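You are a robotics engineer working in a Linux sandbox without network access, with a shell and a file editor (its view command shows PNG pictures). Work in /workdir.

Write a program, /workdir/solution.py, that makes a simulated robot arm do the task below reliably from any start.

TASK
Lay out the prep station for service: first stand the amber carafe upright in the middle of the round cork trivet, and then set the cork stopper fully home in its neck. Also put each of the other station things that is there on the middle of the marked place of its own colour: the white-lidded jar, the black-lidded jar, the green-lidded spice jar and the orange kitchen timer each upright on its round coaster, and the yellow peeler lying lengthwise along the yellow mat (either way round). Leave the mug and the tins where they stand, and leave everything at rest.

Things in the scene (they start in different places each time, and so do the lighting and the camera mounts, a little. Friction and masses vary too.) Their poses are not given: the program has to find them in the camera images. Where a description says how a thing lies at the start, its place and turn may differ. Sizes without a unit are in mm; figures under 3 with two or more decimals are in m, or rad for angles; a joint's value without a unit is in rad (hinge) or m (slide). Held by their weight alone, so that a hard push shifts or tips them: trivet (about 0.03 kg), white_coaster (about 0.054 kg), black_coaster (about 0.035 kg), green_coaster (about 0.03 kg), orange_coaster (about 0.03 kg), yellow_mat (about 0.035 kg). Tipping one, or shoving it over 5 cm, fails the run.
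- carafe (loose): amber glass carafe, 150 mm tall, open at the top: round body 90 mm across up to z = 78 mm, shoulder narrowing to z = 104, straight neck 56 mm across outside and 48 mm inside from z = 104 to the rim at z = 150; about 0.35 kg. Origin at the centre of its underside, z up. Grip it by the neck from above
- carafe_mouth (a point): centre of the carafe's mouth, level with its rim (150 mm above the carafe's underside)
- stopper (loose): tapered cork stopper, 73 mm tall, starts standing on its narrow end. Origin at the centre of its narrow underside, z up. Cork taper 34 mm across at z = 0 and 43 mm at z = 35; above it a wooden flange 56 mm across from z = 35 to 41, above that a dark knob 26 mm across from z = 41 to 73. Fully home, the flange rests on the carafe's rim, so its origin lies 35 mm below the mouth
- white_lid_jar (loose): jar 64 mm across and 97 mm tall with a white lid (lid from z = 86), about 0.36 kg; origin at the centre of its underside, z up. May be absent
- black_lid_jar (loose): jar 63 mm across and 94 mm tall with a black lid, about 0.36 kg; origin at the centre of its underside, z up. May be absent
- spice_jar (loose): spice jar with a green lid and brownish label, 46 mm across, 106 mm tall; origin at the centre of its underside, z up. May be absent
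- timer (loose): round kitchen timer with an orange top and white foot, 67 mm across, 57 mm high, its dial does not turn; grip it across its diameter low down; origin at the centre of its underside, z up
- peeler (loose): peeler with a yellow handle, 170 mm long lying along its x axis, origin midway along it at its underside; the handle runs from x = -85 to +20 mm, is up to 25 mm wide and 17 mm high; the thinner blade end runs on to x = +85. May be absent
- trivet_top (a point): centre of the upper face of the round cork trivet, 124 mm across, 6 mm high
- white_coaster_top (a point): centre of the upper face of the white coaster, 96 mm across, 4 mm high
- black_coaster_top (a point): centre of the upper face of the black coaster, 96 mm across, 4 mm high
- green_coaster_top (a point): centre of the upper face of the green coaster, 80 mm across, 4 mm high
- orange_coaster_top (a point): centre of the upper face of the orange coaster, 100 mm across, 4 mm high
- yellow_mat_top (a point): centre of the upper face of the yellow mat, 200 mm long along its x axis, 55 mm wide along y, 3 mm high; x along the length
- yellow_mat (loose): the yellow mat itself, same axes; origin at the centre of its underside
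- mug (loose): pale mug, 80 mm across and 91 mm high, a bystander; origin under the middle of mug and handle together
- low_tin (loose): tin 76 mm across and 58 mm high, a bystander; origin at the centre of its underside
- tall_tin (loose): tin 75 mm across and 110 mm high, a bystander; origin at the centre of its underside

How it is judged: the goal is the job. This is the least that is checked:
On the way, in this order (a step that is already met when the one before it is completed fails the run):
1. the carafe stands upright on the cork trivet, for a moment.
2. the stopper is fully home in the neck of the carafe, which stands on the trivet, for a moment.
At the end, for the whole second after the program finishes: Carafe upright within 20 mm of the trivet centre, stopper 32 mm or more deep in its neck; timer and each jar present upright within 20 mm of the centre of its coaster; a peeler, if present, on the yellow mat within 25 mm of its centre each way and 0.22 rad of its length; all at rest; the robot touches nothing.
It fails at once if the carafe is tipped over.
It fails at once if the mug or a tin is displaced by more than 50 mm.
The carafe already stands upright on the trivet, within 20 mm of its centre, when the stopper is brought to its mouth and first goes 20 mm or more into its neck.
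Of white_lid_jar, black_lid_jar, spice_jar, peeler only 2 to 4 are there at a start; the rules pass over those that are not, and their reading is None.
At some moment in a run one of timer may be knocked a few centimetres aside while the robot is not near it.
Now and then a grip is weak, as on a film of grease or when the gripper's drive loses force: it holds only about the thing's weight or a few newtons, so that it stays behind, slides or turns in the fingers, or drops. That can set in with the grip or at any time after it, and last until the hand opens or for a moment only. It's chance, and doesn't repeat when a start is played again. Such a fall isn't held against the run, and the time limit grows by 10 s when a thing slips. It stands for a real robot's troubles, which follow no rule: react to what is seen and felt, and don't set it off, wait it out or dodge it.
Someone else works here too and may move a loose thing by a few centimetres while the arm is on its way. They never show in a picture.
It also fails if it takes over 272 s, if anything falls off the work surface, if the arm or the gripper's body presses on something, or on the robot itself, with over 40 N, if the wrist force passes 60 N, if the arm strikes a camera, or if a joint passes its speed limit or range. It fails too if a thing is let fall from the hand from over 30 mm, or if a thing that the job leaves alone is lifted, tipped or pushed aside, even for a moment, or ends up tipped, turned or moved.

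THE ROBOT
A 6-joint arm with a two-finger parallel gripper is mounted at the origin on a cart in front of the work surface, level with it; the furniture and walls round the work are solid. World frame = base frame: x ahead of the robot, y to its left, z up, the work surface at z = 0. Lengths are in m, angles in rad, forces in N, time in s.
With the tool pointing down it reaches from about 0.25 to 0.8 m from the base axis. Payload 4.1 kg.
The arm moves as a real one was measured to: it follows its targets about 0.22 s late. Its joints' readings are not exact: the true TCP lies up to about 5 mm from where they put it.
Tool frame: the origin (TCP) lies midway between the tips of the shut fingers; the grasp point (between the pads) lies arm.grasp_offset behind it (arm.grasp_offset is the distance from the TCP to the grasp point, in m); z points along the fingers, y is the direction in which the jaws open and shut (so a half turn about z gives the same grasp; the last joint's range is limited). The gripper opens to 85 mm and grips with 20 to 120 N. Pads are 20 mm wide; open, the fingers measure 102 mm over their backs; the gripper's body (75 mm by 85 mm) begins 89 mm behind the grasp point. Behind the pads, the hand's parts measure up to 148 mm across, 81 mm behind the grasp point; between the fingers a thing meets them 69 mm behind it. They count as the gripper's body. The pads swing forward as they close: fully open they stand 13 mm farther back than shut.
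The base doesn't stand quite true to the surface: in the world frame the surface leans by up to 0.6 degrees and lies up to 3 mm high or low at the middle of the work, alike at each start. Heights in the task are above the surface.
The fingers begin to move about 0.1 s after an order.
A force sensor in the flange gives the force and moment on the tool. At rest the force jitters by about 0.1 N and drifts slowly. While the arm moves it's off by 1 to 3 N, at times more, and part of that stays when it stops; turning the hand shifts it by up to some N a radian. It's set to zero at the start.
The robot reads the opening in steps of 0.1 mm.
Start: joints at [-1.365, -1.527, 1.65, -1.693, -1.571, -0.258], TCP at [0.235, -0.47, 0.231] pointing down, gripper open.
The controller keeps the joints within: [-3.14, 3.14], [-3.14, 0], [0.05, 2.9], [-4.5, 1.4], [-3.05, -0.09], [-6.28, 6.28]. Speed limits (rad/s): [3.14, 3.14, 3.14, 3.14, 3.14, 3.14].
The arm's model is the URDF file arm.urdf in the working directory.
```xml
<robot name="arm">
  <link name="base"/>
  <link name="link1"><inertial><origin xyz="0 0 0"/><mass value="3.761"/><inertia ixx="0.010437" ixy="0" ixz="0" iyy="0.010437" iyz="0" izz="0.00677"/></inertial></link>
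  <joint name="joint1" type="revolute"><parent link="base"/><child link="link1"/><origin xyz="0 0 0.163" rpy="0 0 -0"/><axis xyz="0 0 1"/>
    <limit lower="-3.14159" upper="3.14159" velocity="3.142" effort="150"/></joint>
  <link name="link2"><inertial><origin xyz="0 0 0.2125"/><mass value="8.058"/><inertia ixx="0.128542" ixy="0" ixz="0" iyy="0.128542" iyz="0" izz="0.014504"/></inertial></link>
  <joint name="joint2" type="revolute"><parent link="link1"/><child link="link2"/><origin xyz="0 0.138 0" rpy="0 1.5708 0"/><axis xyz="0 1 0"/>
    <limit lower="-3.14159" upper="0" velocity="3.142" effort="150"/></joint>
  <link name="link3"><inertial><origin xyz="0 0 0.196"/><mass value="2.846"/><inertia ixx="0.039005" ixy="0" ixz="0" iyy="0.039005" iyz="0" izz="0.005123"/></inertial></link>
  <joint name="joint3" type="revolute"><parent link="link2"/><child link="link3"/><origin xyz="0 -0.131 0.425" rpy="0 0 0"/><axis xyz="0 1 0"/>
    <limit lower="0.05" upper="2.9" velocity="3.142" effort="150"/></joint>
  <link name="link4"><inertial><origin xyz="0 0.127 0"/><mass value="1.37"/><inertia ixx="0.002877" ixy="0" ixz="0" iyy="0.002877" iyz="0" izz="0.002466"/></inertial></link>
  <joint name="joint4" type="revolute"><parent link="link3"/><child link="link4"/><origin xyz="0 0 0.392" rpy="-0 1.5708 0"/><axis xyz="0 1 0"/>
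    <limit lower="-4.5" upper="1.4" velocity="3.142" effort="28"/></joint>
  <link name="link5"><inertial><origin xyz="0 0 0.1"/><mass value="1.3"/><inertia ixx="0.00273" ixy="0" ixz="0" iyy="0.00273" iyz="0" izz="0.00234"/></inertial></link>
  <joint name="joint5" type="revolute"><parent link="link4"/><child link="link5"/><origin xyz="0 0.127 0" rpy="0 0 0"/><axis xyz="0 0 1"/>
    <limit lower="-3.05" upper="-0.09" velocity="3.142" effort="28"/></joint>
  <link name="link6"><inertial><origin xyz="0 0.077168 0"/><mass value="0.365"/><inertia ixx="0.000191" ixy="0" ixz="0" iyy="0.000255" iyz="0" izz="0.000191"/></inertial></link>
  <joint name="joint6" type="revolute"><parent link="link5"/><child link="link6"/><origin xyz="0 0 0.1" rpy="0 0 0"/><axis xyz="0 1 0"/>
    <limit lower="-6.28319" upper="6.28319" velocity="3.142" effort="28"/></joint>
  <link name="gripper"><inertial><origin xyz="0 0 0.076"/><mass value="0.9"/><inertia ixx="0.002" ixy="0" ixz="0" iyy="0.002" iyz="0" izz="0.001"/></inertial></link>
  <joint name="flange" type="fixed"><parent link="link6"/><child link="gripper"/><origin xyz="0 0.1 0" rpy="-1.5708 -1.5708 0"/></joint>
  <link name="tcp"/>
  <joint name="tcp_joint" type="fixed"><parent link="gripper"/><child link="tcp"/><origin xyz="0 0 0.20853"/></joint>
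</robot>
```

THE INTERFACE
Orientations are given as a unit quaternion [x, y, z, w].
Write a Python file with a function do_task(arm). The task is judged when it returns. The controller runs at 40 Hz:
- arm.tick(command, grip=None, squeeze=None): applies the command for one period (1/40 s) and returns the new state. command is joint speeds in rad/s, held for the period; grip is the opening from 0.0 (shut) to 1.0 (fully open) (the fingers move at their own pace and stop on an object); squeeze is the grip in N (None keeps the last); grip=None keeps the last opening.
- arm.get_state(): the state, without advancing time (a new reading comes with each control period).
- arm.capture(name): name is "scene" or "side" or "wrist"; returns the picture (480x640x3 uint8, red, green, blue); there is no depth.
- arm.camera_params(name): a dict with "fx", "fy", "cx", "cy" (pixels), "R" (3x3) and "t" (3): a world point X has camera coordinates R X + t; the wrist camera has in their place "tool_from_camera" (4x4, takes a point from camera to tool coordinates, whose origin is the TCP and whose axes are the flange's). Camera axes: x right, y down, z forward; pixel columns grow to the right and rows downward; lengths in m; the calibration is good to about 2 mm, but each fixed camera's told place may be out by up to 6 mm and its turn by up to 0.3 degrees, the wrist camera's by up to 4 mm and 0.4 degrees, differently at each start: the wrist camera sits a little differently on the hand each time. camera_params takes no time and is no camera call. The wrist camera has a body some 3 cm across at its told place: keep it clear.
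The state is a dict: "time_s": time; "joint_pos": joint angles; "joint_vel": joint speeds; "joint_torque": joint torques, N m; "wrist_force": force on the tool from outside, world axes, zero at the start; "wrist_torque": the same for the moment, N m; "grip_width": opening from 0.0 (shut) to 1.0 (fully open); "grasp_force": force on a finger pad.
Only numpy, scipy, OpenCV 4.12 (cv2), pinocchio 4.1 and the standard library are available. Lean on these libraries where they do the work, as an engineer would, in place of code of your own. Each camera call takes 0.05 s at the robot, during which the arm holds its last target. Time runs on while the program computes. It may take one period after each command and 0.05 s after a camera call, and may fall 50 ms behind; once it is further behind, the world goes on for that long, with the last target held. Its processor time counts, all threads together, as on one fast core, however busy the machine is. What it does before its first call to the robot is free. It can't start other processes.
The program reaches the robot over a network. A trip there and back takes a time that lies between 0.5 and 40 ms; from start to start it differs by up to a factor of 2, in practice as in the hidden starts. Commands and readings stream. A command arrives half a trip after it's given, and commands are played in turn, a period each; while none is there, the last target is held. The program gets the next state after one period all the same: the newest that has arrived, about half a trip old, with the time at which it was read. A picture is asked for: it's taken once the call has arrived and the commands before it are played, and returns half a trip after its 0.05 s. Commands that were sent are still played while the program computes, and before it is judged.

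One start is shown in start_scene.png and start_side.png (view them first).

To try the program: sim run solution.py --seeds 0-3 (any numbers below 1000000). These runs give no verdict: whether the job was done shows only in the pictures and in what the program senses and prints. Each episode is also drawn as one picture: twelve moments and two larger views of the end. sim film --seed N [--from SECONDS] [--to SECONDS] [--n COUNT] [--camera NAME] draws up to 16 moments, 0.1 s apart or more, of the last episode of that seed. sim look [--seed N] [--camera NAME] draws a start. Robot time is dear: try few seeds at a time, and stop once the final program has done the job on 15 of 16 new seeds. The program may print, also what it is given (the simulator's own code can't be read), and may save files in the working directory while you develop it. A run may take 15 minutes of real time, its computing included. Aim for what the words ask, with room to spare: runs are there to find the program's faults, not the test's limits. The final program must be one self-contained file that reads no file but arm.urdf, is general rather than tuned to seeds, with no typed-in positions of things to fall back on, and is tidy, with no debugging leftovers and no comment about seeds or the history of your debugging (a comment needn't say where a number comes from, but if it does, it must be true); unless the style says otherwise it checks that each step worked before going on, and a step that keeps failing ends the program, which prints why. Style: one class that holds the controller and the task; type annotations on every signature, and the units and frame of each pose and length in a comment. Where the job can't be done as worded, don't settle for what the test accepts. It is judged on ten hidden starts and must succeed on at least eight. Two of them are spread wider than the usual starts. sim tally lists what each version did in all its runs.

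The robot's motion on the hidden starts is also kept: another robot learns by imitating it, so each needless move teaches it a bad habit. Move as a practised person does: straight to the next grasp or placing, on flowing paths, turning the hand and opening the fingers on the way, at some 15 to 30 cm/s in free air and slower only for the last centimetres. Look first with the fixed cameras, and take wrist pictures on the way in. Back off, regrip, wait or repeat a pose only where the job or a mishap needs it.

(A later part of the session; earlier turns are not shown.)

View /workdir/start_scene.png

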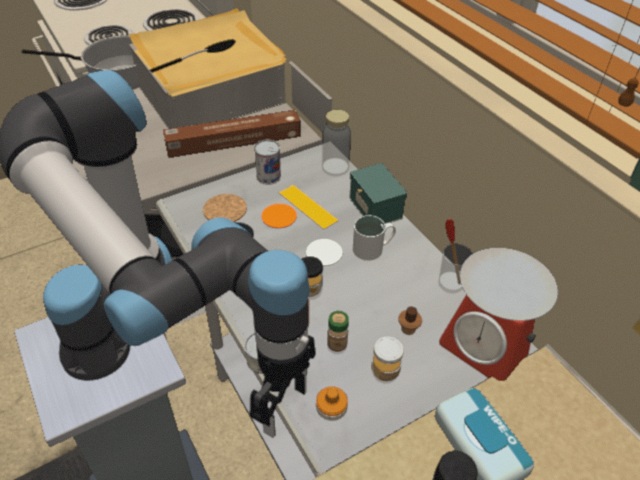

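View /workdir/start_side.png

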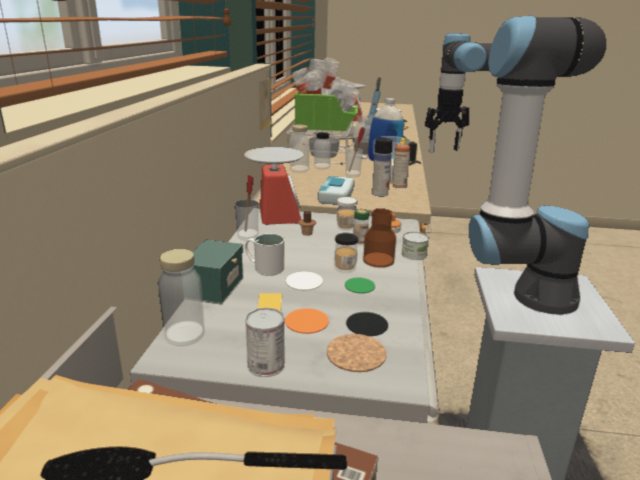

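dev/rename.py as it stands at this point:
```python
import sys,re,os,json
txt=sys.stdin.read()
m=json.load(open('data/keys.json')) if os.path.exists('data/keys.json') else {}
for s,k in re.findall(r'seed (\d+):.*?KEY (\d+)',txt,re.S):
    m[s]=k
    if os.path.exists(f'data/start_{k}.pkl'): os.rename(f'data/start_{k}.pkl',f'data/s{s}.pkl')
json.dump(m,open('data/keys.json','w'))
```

```bash
cd /workdir; cat > dev/p1_vision.py <<'E'
"""Lay out the prep station: carafe on the trivet, stopper in it, the rest on their places.

Units and frames: lengths in m, angles in rad, forces in N, times in s, pixels as (column, row).
World frame: the robot's base, x ahead, y left, z up. A *pose* is the array (x, y, z, yaw) in the
world frame: of a thing's origin (middle of its underside), or of the TCP with the tool pointing
down, yaw being the heading of the x axis (for the tool, the side that the wrist camera is on).
"""
from __future__ import annotations

import itertools
from collections import deque
from typing import Any, Callable, NamedTuple

import cv2
import numpy as np
import pinocchio as pin

cv2.setNumThreads(1)
Array = np.ndarray

# ---------------------------------------------------------------------------- the cell
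TABLE_LOW, TABLE_HIGH = np.array([0.30, -0.48]), np.array([0.86, 0.43])  # corners (x, y), m, world
# Furnishings that never move, as upright cylinders (x, y, radius, top), m, world.
FIXTURES = np.array([
    [0.785, -0.400, 0.105, 0.200],  # scales
    [0.830, -0.230, 0.045, 0.200],  # beaker with a spatula
    [0.825, 0.070, 0.075, 0.100],   # recipe box, right half
    [0.835, 0.110, 0.070, 0.100],   # recipe box, left half
    [0.825, 0.315, 0.050, 0.180],   # storage jar
])

# ---------------------------------------------------------------------------- how things look
TABLE_GREY = 110.0  # every picture is white-balanced so that the table has this level
# Ranges of hue (degrees), saturation (0..1) and value (as a multiple of the table's).
COLOURS = {
    "table": ((0, 360), (0.0, 0.17), (0.86, 1.09)),
    "white": ((0, 360), (0.0, 0.20), (1.07, 3.0)),
    "pale": ((0, 360), (0.0, 0.22), (0.80, 3.0)),
    "grey": ((0, 360), (0.0, 0.30), (0.30, 0.90)),
    "black": ((0, 360), (0.0, 0.45), (0.0, 0.48)),
    "green": ((85, 165), (0.33, 1.0), (0.15, 1.6)),
    "yellow": ((39, 68), (0.42, 1.0), (0.65, 3.0)),
    "orange": ((12, 39), (0.55, 1.0), (0.92, 3.0)),
    "rust": ((10, 39), (0.50, 1.0), (0.45, 3.0)),
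    "honey": ((22, 50), (0.30, 1.0), (0.40, 1.5)),
    "cork": ((10, 42), (0.25, 0.80), (0.62, 1.45)),
    "amber": ((2, 36), (0.38, 1.0), (0.22, 0.98)),
    "brown": ((0, 42), (0.25, 1.0), (0.10, 0.70)),
    "drab": ((0, 360), (0.0, 0.70), (0.20, 1.0)),
}
BIT = {name: 1 << i for i, name in enumerate(COLOURS)}


class Part(NamedTuple):
    """A convex, evenly coloured piece of a thing; points in m, in the thing's frame."""
    corners: Array
    inner: Array        # points spread through its volume
    colour: int         # a bit of BIT
    weight: float       # how telling its colour is
    sharp: bool         # whether its outline is good to measure on


class Shape(NamedTuple):
    """A thing's parts, bottom first, and its bulk; lengths in m, in the thing's frame."""
    parts: tuple[Part, ...]
    radius: float
    height: float
    spine: tuple[float, ...] = (0.0,)   # x of the upright cylinders that make up its bulk
    period: float = 0.0                 # turn after which it looks the same, rad; 0 if it is round


def make_part(low: Array, high: Array, colour: str, weight: float, sharp: bool) -> Part:
    """The part spanned by a lower and an upper loop of points (m, thing's frame)."""
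    step = max(1, len(low) // 12)
    layers = []
    for share in (0.5,) if high[0, 2] - low[0, 2] < 0.018 else (0.15, 0.5, 0.85):
        loop = low + share * (high - low)
        middle = loop.mean(axis=0)
        layers += [middle + 0.88 * (loop[::step] - middle), middle + 0.5 * (loop[1::2 * step] - middle)]
    return Part(np.vstack([low, high]), np.vstack(layers), BIT[colour], weight, sharp)


def drum(z0: float, z1: float, r0: float, r1: float, colour: str, weight: float = 1.0,
         sharp: bool = True) -> Part:
    """A round part from height z0, radius r0 to height z1, radius r1, all in mm."""
    turn = np.linspace(0, 2 * np.pi, 36, endpoint=False)
    low, high = (np.c_[r * np.cos(turn), r * np.sin(turn), np.full(36, z)] / 1000
                 for z, r in ((z0, r0), (z1, r1)))
    return make_part(low, high, colour, weight, sharp)


def slab(z0: float, z1: float, stations: list[tuple[float, float]], colour: str,
         weight: float = 1.0) -> Part:
    """A flat part between heights z0 and z1, given by (x, half width) stations, all in mm."""
    x, half = np.array(stations, float).T
    along = np.union1d(x, np.linspace(x[0], x[-1], 7))
    side = np.interp(along, x, half)
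    loop = np.vstack([np.c_[along, side], np.c_[along, -side][::-1]])
    low, high = (np.c_[loop, np.full(len(loop), z)] / 1000 for z in (z0, z1))
    return make_part(low, high, colour, weight, True)


# In the order of search: the large and plain first, so that they explain their pixels.
SHAPES = {
    "yellow_mat": Shape((slab(0, 3, [(-100, 27.5), (100, 27.5)], "yellow"),), 0.028, 0.003,
                        (-0.075, -0.025, 0.025, 0.075), np.pi),
    "orange_coaster": Shape((drum(0, 4, 50, 50, "orange"),), 0.050, 0.004),
    "carafe": Shape((drum(0, 78, 45, 45, "amber"), drum(78, 104, 45, 28, "amber"),
                     drum(104, 150, 28, 28, "amber")), 0.045, 0.150),
    "trivet": Shape((drum(0, 6, 62, 62, "cork"),), 0.062, 0.006),
    "green_coaster": Shape((drum(0, 4, 40, 40, "green"),), 0.040, 0.004),
    "black_coaster": Shape((drum(0, 4, 48, 48, "black"),), 0.048, 0.004),
    "white_coaster": Shape((drum(0, 4, 48, 48, "white"),), 0.048, 0.004),
    "timer": Shape((drum(0, 21, 33, 33.5, "grey", 0.7), drum(21, 33, 33, 28, "orange"),
                    drum(36, 57, 13, 11, "rust")), 0.034, 0.057),
    "black_lid_jar": Shape((drum(4, 30, 27, 29, "drab", 0.3, False), drum(30, 62, 28, 28, "honey", 0.7, False),
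                            drum(81, 94, 31, 31, "black")), 0.032, 0.094),
    "white_lid_jar": Shape((drum(4, 30, 27, 29, "drab", 0.3, False), drum(30, 62, 29, 29, "honey", 1.0, False),
                            drum(87, 97, 31, 31, "pale", 0.3), drum(96, 97, 28, 28, "white", 0.7, False)),
                           0.032, 0.097),
    "spice_jar": Shape((drum(0, 80, 22, 22, "drab", 0.3, False), drum(88, 106, 23, 23, "green", 2.0),
                        drum(105, 106, 15, 15, "cork", 0.5, False)), 0.023, 0.106),
    "stopper": Shape((drum(0, 35, 17, 21.5, "brown", 0.5), drum(35, 41, 28, 28, "cork"),
                      drum(41, 73, 13, 13, "brown")), 0.028, 0.073),
    "peeler": Shape((slab(5, 9, [(20, 7), (76, 6.5), (85, 1)], "pale", 0.3),
                     slab(6, 12, [(-85, 7), (-80, 11.5), (-40, 12.5), (-15, 12), (20, 7.5)], "yellow"),
                     slab(15, 16, [(-77, 2), (-73, 3.5), (-68, 2)], "black", 2.0)),
                    0.014, 0.017, (-0.072, -0.048, -0.024, 0.0, 0.024, 0.048, 0.072), 2 * np.pi),
    "tall_tin": Shape((drum(0, 110, 37.5, 37.5, "drab"), drum(109, 110, 37.5, 37.5, "pale", 0.5)), 0.038, 0.110),
    "mug": Shape((drum(0, 91, 40, 40, "grey"), drum(90, 91, 40, 40, "drab")), 0.050, 0.091),
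    "low_tin": Shape((drum(0, 58, 38, 38, "grey"), drum(57, 58, 38, 38, "pale", 0.5)), 0.038, 0.058),
}


# ---------------------------------------------------------------------------- pictures
class View(NamedTuple):
    """One picture, ready to measure in."""
    camera: str
    matrix: Array   # 3x4, takes a homogeneous world point (m) to homogeneous pixels
    eye: Array      # the camera's place, m, world
    rgb: Array      # white-balanced picture
    bits: Array     # per pixel, the bits of the colours that it fits
    robot: Array    # per pixel, nonzero where the robot or its load is in the way


class Backdrop(NamedTuple):
    """What the things that are already known put at each pixel of a view."""
    colour: Array   # the bit of the colour expected there
    reach: Array    # level distance from the camera to the upright thing seen there, m


class Sighting(NamedTuple):
    """A thing measured in one view."""
    pose: Array     # world
    colour: float   # agreement of the colours, -1..1
    edge: float     # sharpness of the outline, 0..1
    seen: float     # share of the outline that is in plain sight


def colour_tables() -> list[Array]:
    """For each of OpenCV's 8-bit H, S and V, the table from level to colour bits."""
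    levels = np.arange(256)
    axes = (levels * 2.0, levels / 255.0, levels / TABLE_GREY)
    return [sum(((axis >= box[i][0]) & (axis <= box[i][1])) * BIT[name] for name, box in COLOURS.items())
            .astype(np.uint16) for i, axis in enumerate(axes)]


COLOUR_TABLES = colour_tables()


def wrap(angle: Any, period: float = 2 * np.pi) -> Any:
    """The angle (rad) brought within half a period of zero."""
    return (angle + period / 2) % period - period / 2


def to_world(points: Array, pose: Array) -> Array:
    """Points (m) in the frame of a thing at `pose`, in the world frame."""
    cos, sin = np.cos(pose[3]), np.sin(pose[3])
    return points @ np.array([[cos, sin, 0], [-sin, cos, 0], [0, 0, 1]]) + pose[:3]


def project(matrix: Array, points: Array) -> Array:
    """The pixels of points (m, in the frame that the 3x4 matrix takes them from)."""
    ray = points @ matrix[:, :3].T + matrix[:, 3]
    return ray[..., :2] / np.maximum(ray[..., 2:], 0.02)


def paint(image: Array, pixels: Array, value: float) -> None:
    """Fill the convex hull of the pixels."""
    cv2.fillConvexPoly(image, cv2.convexHull(np.rint(pixels).astype(np.int32)), value)


def flat_index(pixels: Array) -> Array:
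    """Indices into a flattened picture; pixels outside it land on its border."""
    column = np.clip(pixels[..., 0] + 0.5, 0, 639).astype(np.int32)
    return np.clip(pixels[..., 1] + 0.5, 0, 479).astype(np.int32) * 640 + column


def make_view(camera: str, picture: Array, matrix: Array, robot: Array) -> View:
    """Balance a picture on the table's local colour and sort its pixels into colours."""
    eye = -np.linalg.solve(matrix[:, :3], matrix[:, 3])
    small = picture[8::16, 8::16].astype(np.float32) + 1
    columns, rows = np.meshgrid(np.arange(8, 640, 16), np.arange(8, 480, 16))
    rays = np.dstack([columns, rows, np.ones_like(rows)]) @ np.linalg.inv(matrix[:, :3]).T
    ground = eye[:2] + rays[..., :2] * eye[2] / np.maximum(-rays[..., 2:], 1e-6)
    bare = np.all((ground > TABLE_LOW) & (ground < TABLE_HIGH), axis=2) & (robot[8::16, 8::16] == 0)
    bare &= (small.min(axis=2) > 0.55 * small.max(axis=2)) & (small.max(axis=2) > 60)
    typical = np.median(small[bare] if bare.any() else small.reshape(-1, 3), axis=0)
    bare &= np.abs(np.log(small / typical)).max(axis=2) < 0.16
    weight = cv2.GaussianBlur(bare.astype(np.float32), (0, 0), 4)[..., None] + 0.01
    local = (cv2.GaussianBlur(small * bare[..., None], (0, 0), 4) + 0.01 * typical) / weight
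    gain = cv2.resize((TABLE_GREY / local).astype(np.float32), (640, 480))
    rgb = cv2.multiply(picture, gain, dtype=cv2.CV_8U)
    hue, saturation, value = (cv2.LUT(channel, table) for channel, table in
                              zip(cv2.split(cv2.cvtColor(rgb, cv2.COLOR_RGB2HSV)), COLOUR_TABLES))
    robot[[0, -1]] = robot[:, [0, -1]] = 1
    return View(camera, matrix, eye, rgb, hue & saturation & value, robot)


def make_backdrop(view: View, known: list[tuple[Shape, Array]]) -> Backdrop:
    """Draw the known things, each a shape and its pose, as the view should show them."""
    colour, reach = np.zeros((480, 640), np.uint16), np.full((480, 640), 9.0, np.float32)
    ranked = [(np.linalg.norm(pose[:2] - view.eye[:2]), shape, pose) for shape, pose in known]
    for distance, shape, pose in sorted(ranked, key=lambda item: (item[1].height > 0.01, -item[0])):
        whole = [project(view.matrix, to_world(part.corners, pose)) for part in shape.parts]
        for part, pixels in zip(shape.parts, whole):
            paint(colour, pixels, part.colour)
        if shape.height > 0.03:
            paint(reach, np.vstack(whole), distance)
    return Backdrop(colour, reach)


def part_labels(view: View, shape: Shape, pose: Array) -> tuple[Array, list[Array]]:
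    """A small picture of which part is in front (1, 2, ...), and each part's place in it.

    The second result holds, per part, the pixels of its inner points in that picture.
    """
    corners = [project(view.matrix, to_world(part.corners, pose)) for part in shape.parts]
    low, high = np.vstack(corners).min(axis=0), np.vstack(corners).max(axis=0)
    scale = 62 / (high - low)
    labels = np.zeros((64, 64), np.uint8)
    for number, pixels in enumerate(corners, 1):
        paint(labels, (pixels - low) * scale, number)
    return labels, [np.rint((project(view.matrix, to_world(part.inner, pose)) - low) * scale).astype(int).clip(0, 63)
                    for part in shape.parts]


def colour_scores(view: View, backdrop: Backdrop, shape: Shape, pose: Array, shifts: Array) -> Array:
    """How well the colours agree (-1..1) with the thing at `pose` moved by each (x, y) shift (m, world)."""
    labels, spots = part_labels(view, shape, pose)
    points, colours, weights = [], [], []
    for number, (part, spot) in enumerate(zip(shape.parts, spots), 1):
        shown = part.inner[labels[spot[:, 1], spot[:, 0]] == number]
        if len(shown):
            points.append(shown)
            colours += [part.colour] * len(shown)
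            weights += [part.weight * np.sqrt(np.count_nonzero(labels == number)) / len(shown)] * len(shown)
    rays = (to_world(np.vstack(points), pose) @ view.matrix[:, :3].T + view.matrix[:, 3]).astype(np.float32)
    rays = rays + (shifts @ view.matrix[:, :2].T).astype(np.float32)[:, None]
    index = flat_index(rays[..., :2] / np.maximum(rays[..., 2:], 0.02))
    bits = view.bits.ravel()[index]
    explained = (bits & backdrop.colour.ravel()[index]) > 0
    evidence = np.where(bits & np.array(colours, np.uint16), np.where(explained, 0.1, 1.0),
                        np.where(explained | (bits & BIT["table"] > 0), -1.0, -0.4))
    distance = np.linalg.norm(pose[:2] + shifts - view.eye[:2], axis=1)[:, None]
    distance = distance - 0.03 if shape.height > 0.01 else distance + 0.1
    evidence[(view.robot.ravel()[index] > 0) | (backdrop.reach.ravel()[index] < distance)] = 0
    return (evidence * weights).sum(axis=1) / sum(weights)


def outline(matrix: Array, corners: Array, count: int) -> tuple[Array, Array]:
    """Points (m) evenly along the outline of a convex body, and their outward normals in the picture."""
    pixels = project(matrix, corners)
    order = cv2.convexHull(pixels.astype(np.float32), returnPoints=False)[:, 0]
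    order = np.r_[order, order[0]]
    sides = np.diff(pixels[order], axis=0)
    ends = np.r_[0, np.cumsum(np.linalg.norm(sides, axis=1) + 1e-9)]
    along = (np.arange(count) + 0.5) / count * ends[-1]
    side = np.searchsorted(ends, along) - 1
    points = np.column_stack([np.interp(along, ends, axis) for axis in corners[order].T])
    return points, sides[side, ::-1] * (1, -1) / np.diff(ends)[side, None]


def edge_profiles(rgb: Array, pixels: Array, normals: Array, span: int) -> tuple[Array, Array]:
    """Edge strength (0..1) from -span to span pixels along each normal, and the pixels 2 further in."""
    line = (pixels[:, None] + normals[:, None] * np.arange(-span - 2, span + 2)[:, None]).astype(np.float32)
    strip = cv2.remap(rgb, line, None, cv2.INTER_LINEAR, borderMode=cv2.BORDER_REPLICATE).astype(np.float32)
    step = np.linalg.norm(strip[:, 3:] - strip[:, 1:-2], axis=2)
    return step / (step + 25), line[:, :-3]


def best_move(strength: Array, slopes: Array, limits: Array) -> tuple[Array, Array]:
    """The move, within +-limits, that puts an outline on the strongest edges, and each point's strength.

    `slopes` tells by how many pixels each point goes outward per unit of each parameter.
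    """
    span, rows = strength.shape[1] // 2, np.arange(len(strength))
    move, found = np.zeros(len(limits)), strength[:, span]
    for scale, count in ((1.0, 13 if len(limits) < 3 else 9), (0.2, 5), (0.06, 5)):
        trials = move + scale * limits * grid(np.linspace(-1, 1, count), len(limits))
        at = np.clip(trials @ slopes.T + span, 0, 2 * span - 1e-3)
        below = at.astype(int)
        values = strength[rows, below] * (below + 1 - at) + strength[rows, below + 1] * (at - below)
        best = np.argmax(values.mean(axis=1) - 0.01 * np.sum((trials / limits) ** 2, axis=1))
        move, found = trials[best], values[best]
    return move, found


def grid(axis: Array, dimensions: int = 2) -> Array:
    """All points whose coordinates are taken from `axis`, one to a row."""
    return np.stack(np.meshgrid(*[axis] * dimensions, indexing="ij"), axis=-1).reshape(-1, dimensions)


def fit_outline(view: View, backdrop: Backdrop, shape: Shape, pose: Array, reach: float) -> Sighting:
    """Slide (and turn) a thing by up to `reach` (m) from `pose` until its outline lies on the edges."""
    hulls = [cv2.convexHull(project(view.matrix, to_world(part.corners, pose)).astype(np.float32))
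             for part in shape.parts]
    points, normals, colours = [], [], []
    for number, part in enumerate(shape.parts):
        if part.sharp:
            count = int(np.clip(np.ptp(part.corners[:, 0]) * 600, 8, 48))
            rim, outward = outline(view.matrix, to_world(part.corners, pose), count)
            free = [all(cv2.pointPolygonTest(hull, pixel, False) < 0 for hull in hulls[number + 1:])
                    for pixel in project(view.matrix, rim).tolist()]
            points.append(rim[free])
            normals.append(outward[free])
            colours += [part.colour] * sum(free)
    points, normals = np.vstack(points), np.vstack(normals)
    pixels = project(view.matrix, points)
    index = flat_index(pixels)
    distance = np.linalg.norm(pose[:2] - view.eye[:2]) + (-0.03 if shape.height > 0.01 else 0.1)
    clear = (view.robot.ravel()[index] == 0) & (backdrop.reach.ravel()[index] > distance)
    if clear.sum() < 8:
        return Sighting(pose, 0.0, 0.0, 0.0)
    points, normals, pixels, colours = points[clear], normals[clear], pixels[clear], np.array(colours)[clear]
    motions, limits = [(1, 0, 0), (0, 1, 0)], [reach, reach]
    if shape.period:
        motions.append(np.cross((0, 0, 1), points - pose[:3]))
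        limits.append(reach / 0.06)
    slopes = np.column_stack([np.sum((project(view.matrix, points + 1e-4 * np.array(motion)) - pixels) * normals, 1)
                              for motion in motions]) / 1e-4
    strength, inside = edge_profiles(view.rgb, pixels, normals, int(np.max(np.abs(slopes) @ limits)) + 2)
    strength *= np.where(view.bits.ravel()[flat_index(inside)] & colours[:, None], 1.0, 0.6)
    move, found = best_move(strength, slopes, np.array(limits))
    pose = pose + (move[0], move[1], 0, move[2] if shape.period else 0)
    colour = colour_scores(view, backdrop, shape, pose, np.zeros((1, 2)))[0]
    return Sighting(pose, colour, found.mean(), clear.mean())


def measure(view: View, backdrop: Backdrop, shape: Shape, pose: Array, reach: float) -> Sighting:
    """Find a thing in one view within about `reach` (m) of `pose`: first by colour, then by outline."""
    shifts = grid(np.linspace(-reach, reach, 2 * int(reach / 0.005) + 1))
    turns = np.linspace(-1, 1, 7) * min(0.5, 10 * reach) if shape.period else [0.0]
    scores = np.array([colour_scores(view, backdrop, shape, pose + (0, 0, 0, turn), shifts) - 0.05 * abs(turn)
                       for turn in turns]) - 0.5 * np.linalg.norm(shifts, axis=1)
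    turn, shift = np.unravel_index(np.argmax(scores), scores.shape)
    rough = fit_outline(view, backdrop, shape, pose + (*shifts[shift], 0, turns[turn]), 0.008)
    return fit_outline(view, backdrop, shape, rough.pose, 0.003)


def merit(sighting: Sighting) -> float:
    """How much a sighting speaks for the thing being there: about 1 at best, below 0 against."""
    return 0.6 * sighting.colour + 1.3 * (sighting.edge - 0.35) * sighting.seen
E
cat > dev/robotmask.py <<'E'
import pinocchio as pin, numpy as np, cv2
from p1_vision import *
M=pin.buildModelFromUrdf('/workdir/arm.urdf'); D=M.createData(); F=M.getFrameId('tcp')
def mat(p):
    K=np.array([[p['fx'],0,p['cx']],[0,p['fy'],p['cy']],[0,0,1]]); return K@np.c_[p['R'],p['t']]
LINKS=[(1,(0,0,-.16),(0,0,.03),.075),(2,(0,-.1,0),(0,.03,0),.065),(2,(0,0,0),(0,0,.425),.06),(3,(0,.16,0),(0,0,0),.065),(3,(0,0,0),(0,0,.392),.05),
(4,(0,-.02,0),(0,.127,0),.048),(5,(0,0,-.03),(0,0,.1),.048),(6,(0,-.03,0),(0,.19,0),.048),(6,(0,.19,0),(0,.28,0),.065)]
def armmask(P,q,f):
    pin.framesForwardKinematics(M,D,q); m=np.zeros((480,640),np.uint8)
    for j,a,b,r in LINKS:
        e=np.array([D.oMi[j].act(np.array(x,float)) for x in(a,b)]); px=np.rint(project(P,e)).astype(int); d=(e@P[2,:3]+P[2,3]).min()
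        cv2.line(m,tuple(px[0]),tuple(px[1]),1,int(2*r*f/d))
    return m
E
cat > dev/survey_test.py <<'E'
import sys,pickle,time; sys.path.insert(0,'dev')
from robotmask import *
def search(views,name,known):
    shape=SHAPES[name]; bds=[make_backdrop(v,[(SHAPES[n],p) for n,p in known.items()]) for v in views]
    step=.01
    xs,ys=(np.arange(a+.01,b,step) for a,b in zip(TABLE_LOW,TABLE_HIGH))
    cells=np.stack(np.meshgrid(xs,ys,indexing='ij'),-1)
    free=np.all(np.linalg.norm(cells[:,:,None]-FIXTURES[:,:2],axis=3)>FIXTURES[:,2]+.01,axis=2)
    for n,p in known.items():
        if (SHAPES[n].height>.01)==(shape.height>.01) or 1:
          for s in SHAPES[n].spine:
            free&=np.linalg.norm(cells-to_world(np.array([s,0,0]),p)[:2],axis=2)>SHAPES[n].radius+shape.radius-.02
    if shape.period:
        hint=np.zeros(free.shape,np.uint8)
        for v,b in zip(views,bds):
            i=flat_index(project(v.matrix,np.dstack([cells,np.full(free.shape,.005)]))); hint|=((v.bits.ravel()[i]&BIT['yellow']>0)&(b.colour.ravel()[i]==0))
        free&=cv2.dilate(hint,np.ones((7,7)))>0
    turns=np.arange(0,shape.period,np.pi/12) if shape.period else [0.]
    mid=np.r_[(TABLE_LOW+TABLE_HIGH)/2,0,0]
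    sc=np.zeros((len(turns),)+free.shape,np.float32)
    for k,t in enumerate(turns):
        for v,b in zip(views,bds):
            m=np.full(free.shape,-1,np.float32); m[free]=colour_scores(v,b,shape,mid+(0,0,0,t),cells[free]-mid[:2])
            sc[k]+=(m+cv2.dilate(m,np.ones((3,3))))/2
    res=[]
    for i in range(4):
        k,a,b=np.unravel_index(sc.argmax(),sc.shape); p=np.r_[cells[a,b],0,turns[k]]
        sc[:,np.linalg.norm(cells-p[:2],axis=2)<.04]=-9
        ss=[measure(v,b,shape,p,.012) for v,b in zip(views,bds)]
        res.append((sum(map(merit,ss)),ss))
    res.sort(key=lambda r:-r[0]); return res
def draw(v,known,f=2):
    im=cv2.resize(np.clip(v.rgb*1.4,0,255).astype('u1'),None,fx=f,fy=f,interpolation=cv2.INTER_CUBIC)
    for n,p in known.items():
        for part in SHAPES[n].parts:
            px=(project(v.matrix,to_world(part.corners,p))+.5)*f-.5
            cv2.polylines(im,[cv2.convexHull(np.rint(px).astype('i4'))],True,(0,0,255),1)
        cv2.putText(im,n[:7],tuple(px.max(0).astype(int)),0,.4,(255,0,255))
    cs,_=cv2.findContours(cv2.resize(v.robot,None,fx=f,fy=f),cv2.RETR_LIST,cv2.CHAIN_APPROX_NONE); cv2.drawContours(im,cs,-1,(255,0,0))
    return im
if __name__=='__main__':
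  rows=[]; allr={}
  for s in range(int(sys.argv[1]),int(sys.argv[2])):
    d=pickle.load(open(f'data/s{s}.pkl','rb')); t0=time.process_time()
    views=[make_view(c,d[c][0],mat(d[c][1]),armmask(mat(d[c][1]),d['state']['joint_pos'],d[c][1]['fx'])) for c in('scene','side')]
    known={}; per=[{},{}]; out=[]
    for n in SHAPES:
        r=search(views,n,known); m,ss=r[0]
        out.append(f"{m:5.2f}/{r[1][0]:5.2f}")
        if m>.35:
            w=np.array([max(merit(x),.01) for x in ss])*[2,1]; known[n]=np.average([x.pose for x in ss],0,w)
            for i in(0,1): per[i][n]=ss[i].pose; allr[s,n,i]=ss[i]
    print('%2d'%s,' '.join(out),'%.2f'%(time.process_time()-t0))
    rows.append(np.hstack([draw(views[0],per[0])[220:940,280:1080],draw(views[1],per[1],3)[500:1220,450:1400]]))
  print('  ',' '.join('%11s'%n[:11] for n in SHAPES))
  pickle.dump(allr,open('data/allr.pkl','wb'))
  for i in range(0,len(rows),3): cv2.imwrite(f'pics/m{i//3}.png',np.vstack(rows[i:i+3])[...,::-1])
E
python dev/survey_test.py 0 24
```

View /workdir/pics/m0.png

```text
 0  1.03/ 0.43  2.08/ 1.26  1.29/ 0.79  1.27/ 0.20  1.05/ 0.33  2.17/ 2.04  0.80/ 0.03  0.84/ 0.38  1.18/-0.04  1.17/ 0.54  0.69/ 0.42  1.47/ 0.00  0.86/ 0.63  1.68/ 0.62  1.52/ 1.26  0.82/ 0.61 0.78
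 1  1.44/ 0.76  1.67/ 1.02  1.60/ 1.06  0.93/ 0.46  1.91/ 1.00  2.35/ 1.03  0.85/ 0.46  1.18/-0.17  1.35/ 1.09  1.30/ 0.47 -0.36/-0.45  1.80/ 0.00 -0.49/-0.61  1.74/ 0.57  1.74/ 0.83  0.83/ 0.60 0.71
 2  0.78/ 0.35  0.98/ 0.33  1.60/ 0.88  0.93/ 0.41  1.76/ 0.79  2.32/ 0.69  1.20/ 0.03  0.89/-0.11  0.76/ 0.14  1.23/ 0.43  1.74/-0.42  1.64/ 0.03 -0.48/-0.58  0.54/ 0.53  1.35/ 0.72  0.43/ 0.06 0.69
 3  1.98/ 1.17  0.70/-0.35  1.58/ 1.28  1.43/ 0.41  1.08/ 0.30  1.91/ 0.43  1.67/ 0.62  0.92/ 0.08  2.09/ 1.02  1.27/ 0.77  0.58/ 0.20  1.83/-0.02  0.90/ 0.62  1.81/ 0.52  1.65/ 1.52  0.82/ 0.30 0.70
 4  1.42/ 1.10  1.99/ 0.57  1.31/ 1.15  1.01/ 0.48  1.03/ 1.00  2.31/ 1.81  1.84/ 0.53  1.46/-0.13  2.02/ 0.18  1.48/ 0.78 -0.16/-0.57  0.86/ 0.02 -0.37/-0.43  1.79/ 0.72  1.75/ 1.65  0.85/ 0.23 0.70
 5  1.99/ 1.19  1.11/-0.18  1.13/ 0.74  0.96/ 0.30  1.06/ 0.33  1.96/ 0.08  1.68/ 0.49  1.42/ 0.00  2.05/ 1.03  1.32/ 0.76  0.00/-0.51  1.80/ 0.00  0.62/ 0.31  1.74/ 1.20  1.96/ 0.83  0.77/ 0.76 0.73
 6  1.52/ 1.09  1.05/ 0.58  1.61/ 1.03  1.31/ 0.37  1.48/ 0.42  2.35/ 0.59  1.98/ 1.13  0.84/-0.11  0.10/-0.04  0.27/ 0.07  1.10/-0.28  1.45/-0.08  0.67/ 0.25  1.84/ 1.04  1.81/ 1.01  0.90/ 0.28 0.74
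 7  2.03/ 1.25  1.31/-0.40  1.32/ 0.66  0.95/ 0.24  1.04/ 0.36  1.32/ 0.22  0.96/ 0.30  1.61/-0.13  1.66/ 0.80  0.46/-0.08 -0.17/-0.58  0.76/-0.01  0.81/ 0.54  1.14/ 0.71  0.85/ 0.81  0.82/ 0.54 0.69
 8  1.99/ 1.16  0.77/ 0.27  0.58/ 0.44  1.33/ 0.08  1.02/ 0.00  1.17/ 0.29  1.56/ 0.81  0.93/ 0.00  1.93/ 0.50  1.35/ 0.01  0.00/ 0.00  1.29/ 0.00 -0.34/-0.46  1.77/ 1.63  1.79/ 0.96  0.78/ 0.66 0.65
 9  1.72/ 0.96  0.89/ 0.39  1.59/ 1.00  0.90/ 0.31  1.74/ 0.54  1.15/ 0.65  1.26/ 0.69  1.10/ 0.55  0.85/ 0.68  0.78/ 0.45 -0.11/-0.12  1.02/ 0.06 -0.33/-0.45  1.82/ 0.89  1.73/ 0.97  0.81/ 0.78 0.68
10  0.79/ 0.21 -0.32/-0.47  0.55/ 0.37  0.16/-0.03  2.11/ 0.96  0.99/-0.19  1.75/ 1.14  0.84/-0.08  1.07/ 0.51  0.42/ 0.42 -0.32/-0.37  0.67/ 0.00 -0.10/-0.21  1.65/ 0.74  1.61/ 0.85  0.77/ 0.57 0.72
11  1.87/ 1.17 -0.18/-0.57  1.04/ 0.46  1.55/ 0.50  1.03/ 0.21  1.67/ 0.78  1.33/ 0.14  0.30/-0.33  1.83/ 0.67  1.12/-0.07  0.38/-0.26  0.41/-0.13  0.72/ 0.69  0.65/ 0.54  1.13/ 0.44  0.28/-0.05 0.75
12  2.05/ 1.23  1.05/ 0.46  1.26/ 1.07  1.10/ 0.32  2.13/-0.01  1.20/ 0.39  1.77/ 0.36  1.82/-0.11  2.02/ 0.66  1.36/ 0.39  0.94/-0.17  1.77/ 0.04  0.85/ 0.77  1.79/ 1.00  1.82/ 0.92  0.89/ 0.69 0.69
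13  1.88/ 1.49  1.05/ 0.87  1.82/ 1.19  1.34/ 0.61  1.10/ 0.33  2.20/ 0.80  1.54/ 0.69  1.54/-0.02  0.95/ 0.55  0.85/ 0.17 -0.36/-0.68  1.86/ 0.00  0.07/ 0.05  1.55/ 0.94  1.81/ 1.30  0.77/ 0.17 0.67
14  1.53/ 0.89  1.69/ 0.63  1.62/ 1.11  1.53/ 0.38  1.09/ 0.41  1.57/ 0.56  0.97/ 0.27  1.14/-0.09  1.93/ 0.68  0.80/ 0.42 -0.25/-0.32  1.12/ 0.00 -0.42/-0.43  1.71/ 0.82  1.62/ 0.93  0.80/ 0.32 0.67
15  2.08/ 1.34  1.47/ 0.56  1.59/ 1.14  1.77/ 0.35  1.08/ 0.18  1.76/ 0.59  0.87/ 0.28  1.41/ 0.23  2.00/ 0.96  0.71/ 0.56  1.45/-0.13  0.95/ 0.35  0.87/ 0.60  1.71/ 0.97  1.71/ 0.85  0.68/ 0.18 0.69
16  1.54/ 0.94  1.01/ 0.12  1.59/ 0.92  1.02/ 0.40  2.01/ 0.76  1.93/ 0.97  1.62/ 0.13  0.88/ 0.01  1.93/ 1.04  1.31/ 0.60 -0.18/-0.33  0.96/ 0.50  0.93/ 0.68  1.73/ 1.08  1.87/ 0.90  0.88/ 0.82 0.71
17  1.94/ 1.52  2.17/ 0.87  1.66/ 1.15  1.36/ 0.41  1.81/ 0.74  1.19/ 1.16  0.97/ 0.24  1.28/ 0.23  1.90/ 1.35  1.56/ 0.60  1.36/ 0.42  0.84/ 0.53  0.29/ 0.27  1.79/ 1.05  1.14/ 0.72  0.67/-0.01 0.71
18  1.23/ 0.58  1.23/ 0.27  1.47/ 0.86  1.97/ 0.63  1.09/ 0.34  1.17/ 0.17  1.90/ 0.80  1.29/ 0.35  1.97/ 0.50  1.36/ 0.75  0.74/-0.40  1.47/ 0.00  0.59/ 0.19  1.77/ 0.61  1.70/ 0.90  0.84/ 0.69 0.66
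19  1.50/ 1.04  1.73/ 0.81  1.70/ 1.57  0.99/ 0.47  1.07/ 0.22  1.67/ 0.69  1.43/ 0.52  1.43/-0.08  1.60/ 0.83  0.50/ 0.49  1.50/-0.30  1.26/ 0.00  1.17/ 0.71  1.81/ 1.12  1.69/ 0.87  0.76/ 0.69 0.71
20  1.82/ 1.19  1.02/ 0.38  1.64/ 1.08  0.98/ 0.45  1.67/ 0.38  2.02/ 1.49  1.07/ 0.48  0.57/-0.01  0.83/ 0.54  1.19/ 0.39 -0.37/-0.41  0.65/ 0.17 -0.33/-0.52  0.75/ 0.70  1.17/ 0.77  0.78/ 0.33 0.72
21  1.80/ 1.01  1.01/ 0.31  0.88/ 0.88  1.02/ 0.39  1.72/ 0.00  2.29/ 2.20  1.75/ 0.81  1.30/ 0.02  1.93/ 0.46  1.48/ 0.50  1.40/ 0.00  0.55/ 0.04 -0.34/-0.43  1.71/ 1.42  1.76/ 0.99  0.83/ 0.78 0.73
22  1.37/ 0.85  1.88/ 0.28  0.75/ 0.20  1.06/ 0.29  1.01/ 0.10  1.08/ 0.44  1.64/ 0.76  0.15/-0.12  1.93/ 0.44  1.14/ 0.98 -0.15/-0.52  0.47/ 0.10  0.51/ 0.27  1.79/ 1.77  1.77/ 0.87  0.83/ 0.19 0.73
23  1.61/ 1.07  1.02/ 0.21  1.74/ 1.25  0.88/ 0.32  1.64/ 0.44  1.86/ 1.34  1.66/ 0.03  0.78/-0.22  0.87/ 0.45  0.01/-0.06  0.58/ 0.44  1.39/ 0.00  0.63/ 0.30  1.48/ 0.64  0.49/ 0.49  0.12/ 0.04 0.68
    yellow_mat orange_coas      carafe      trivet green_coast black_coast white_coast       timer black_lid_j white_lid_j   spice_jar     stopper      peeler    tall_tin         mug     low_tin
```

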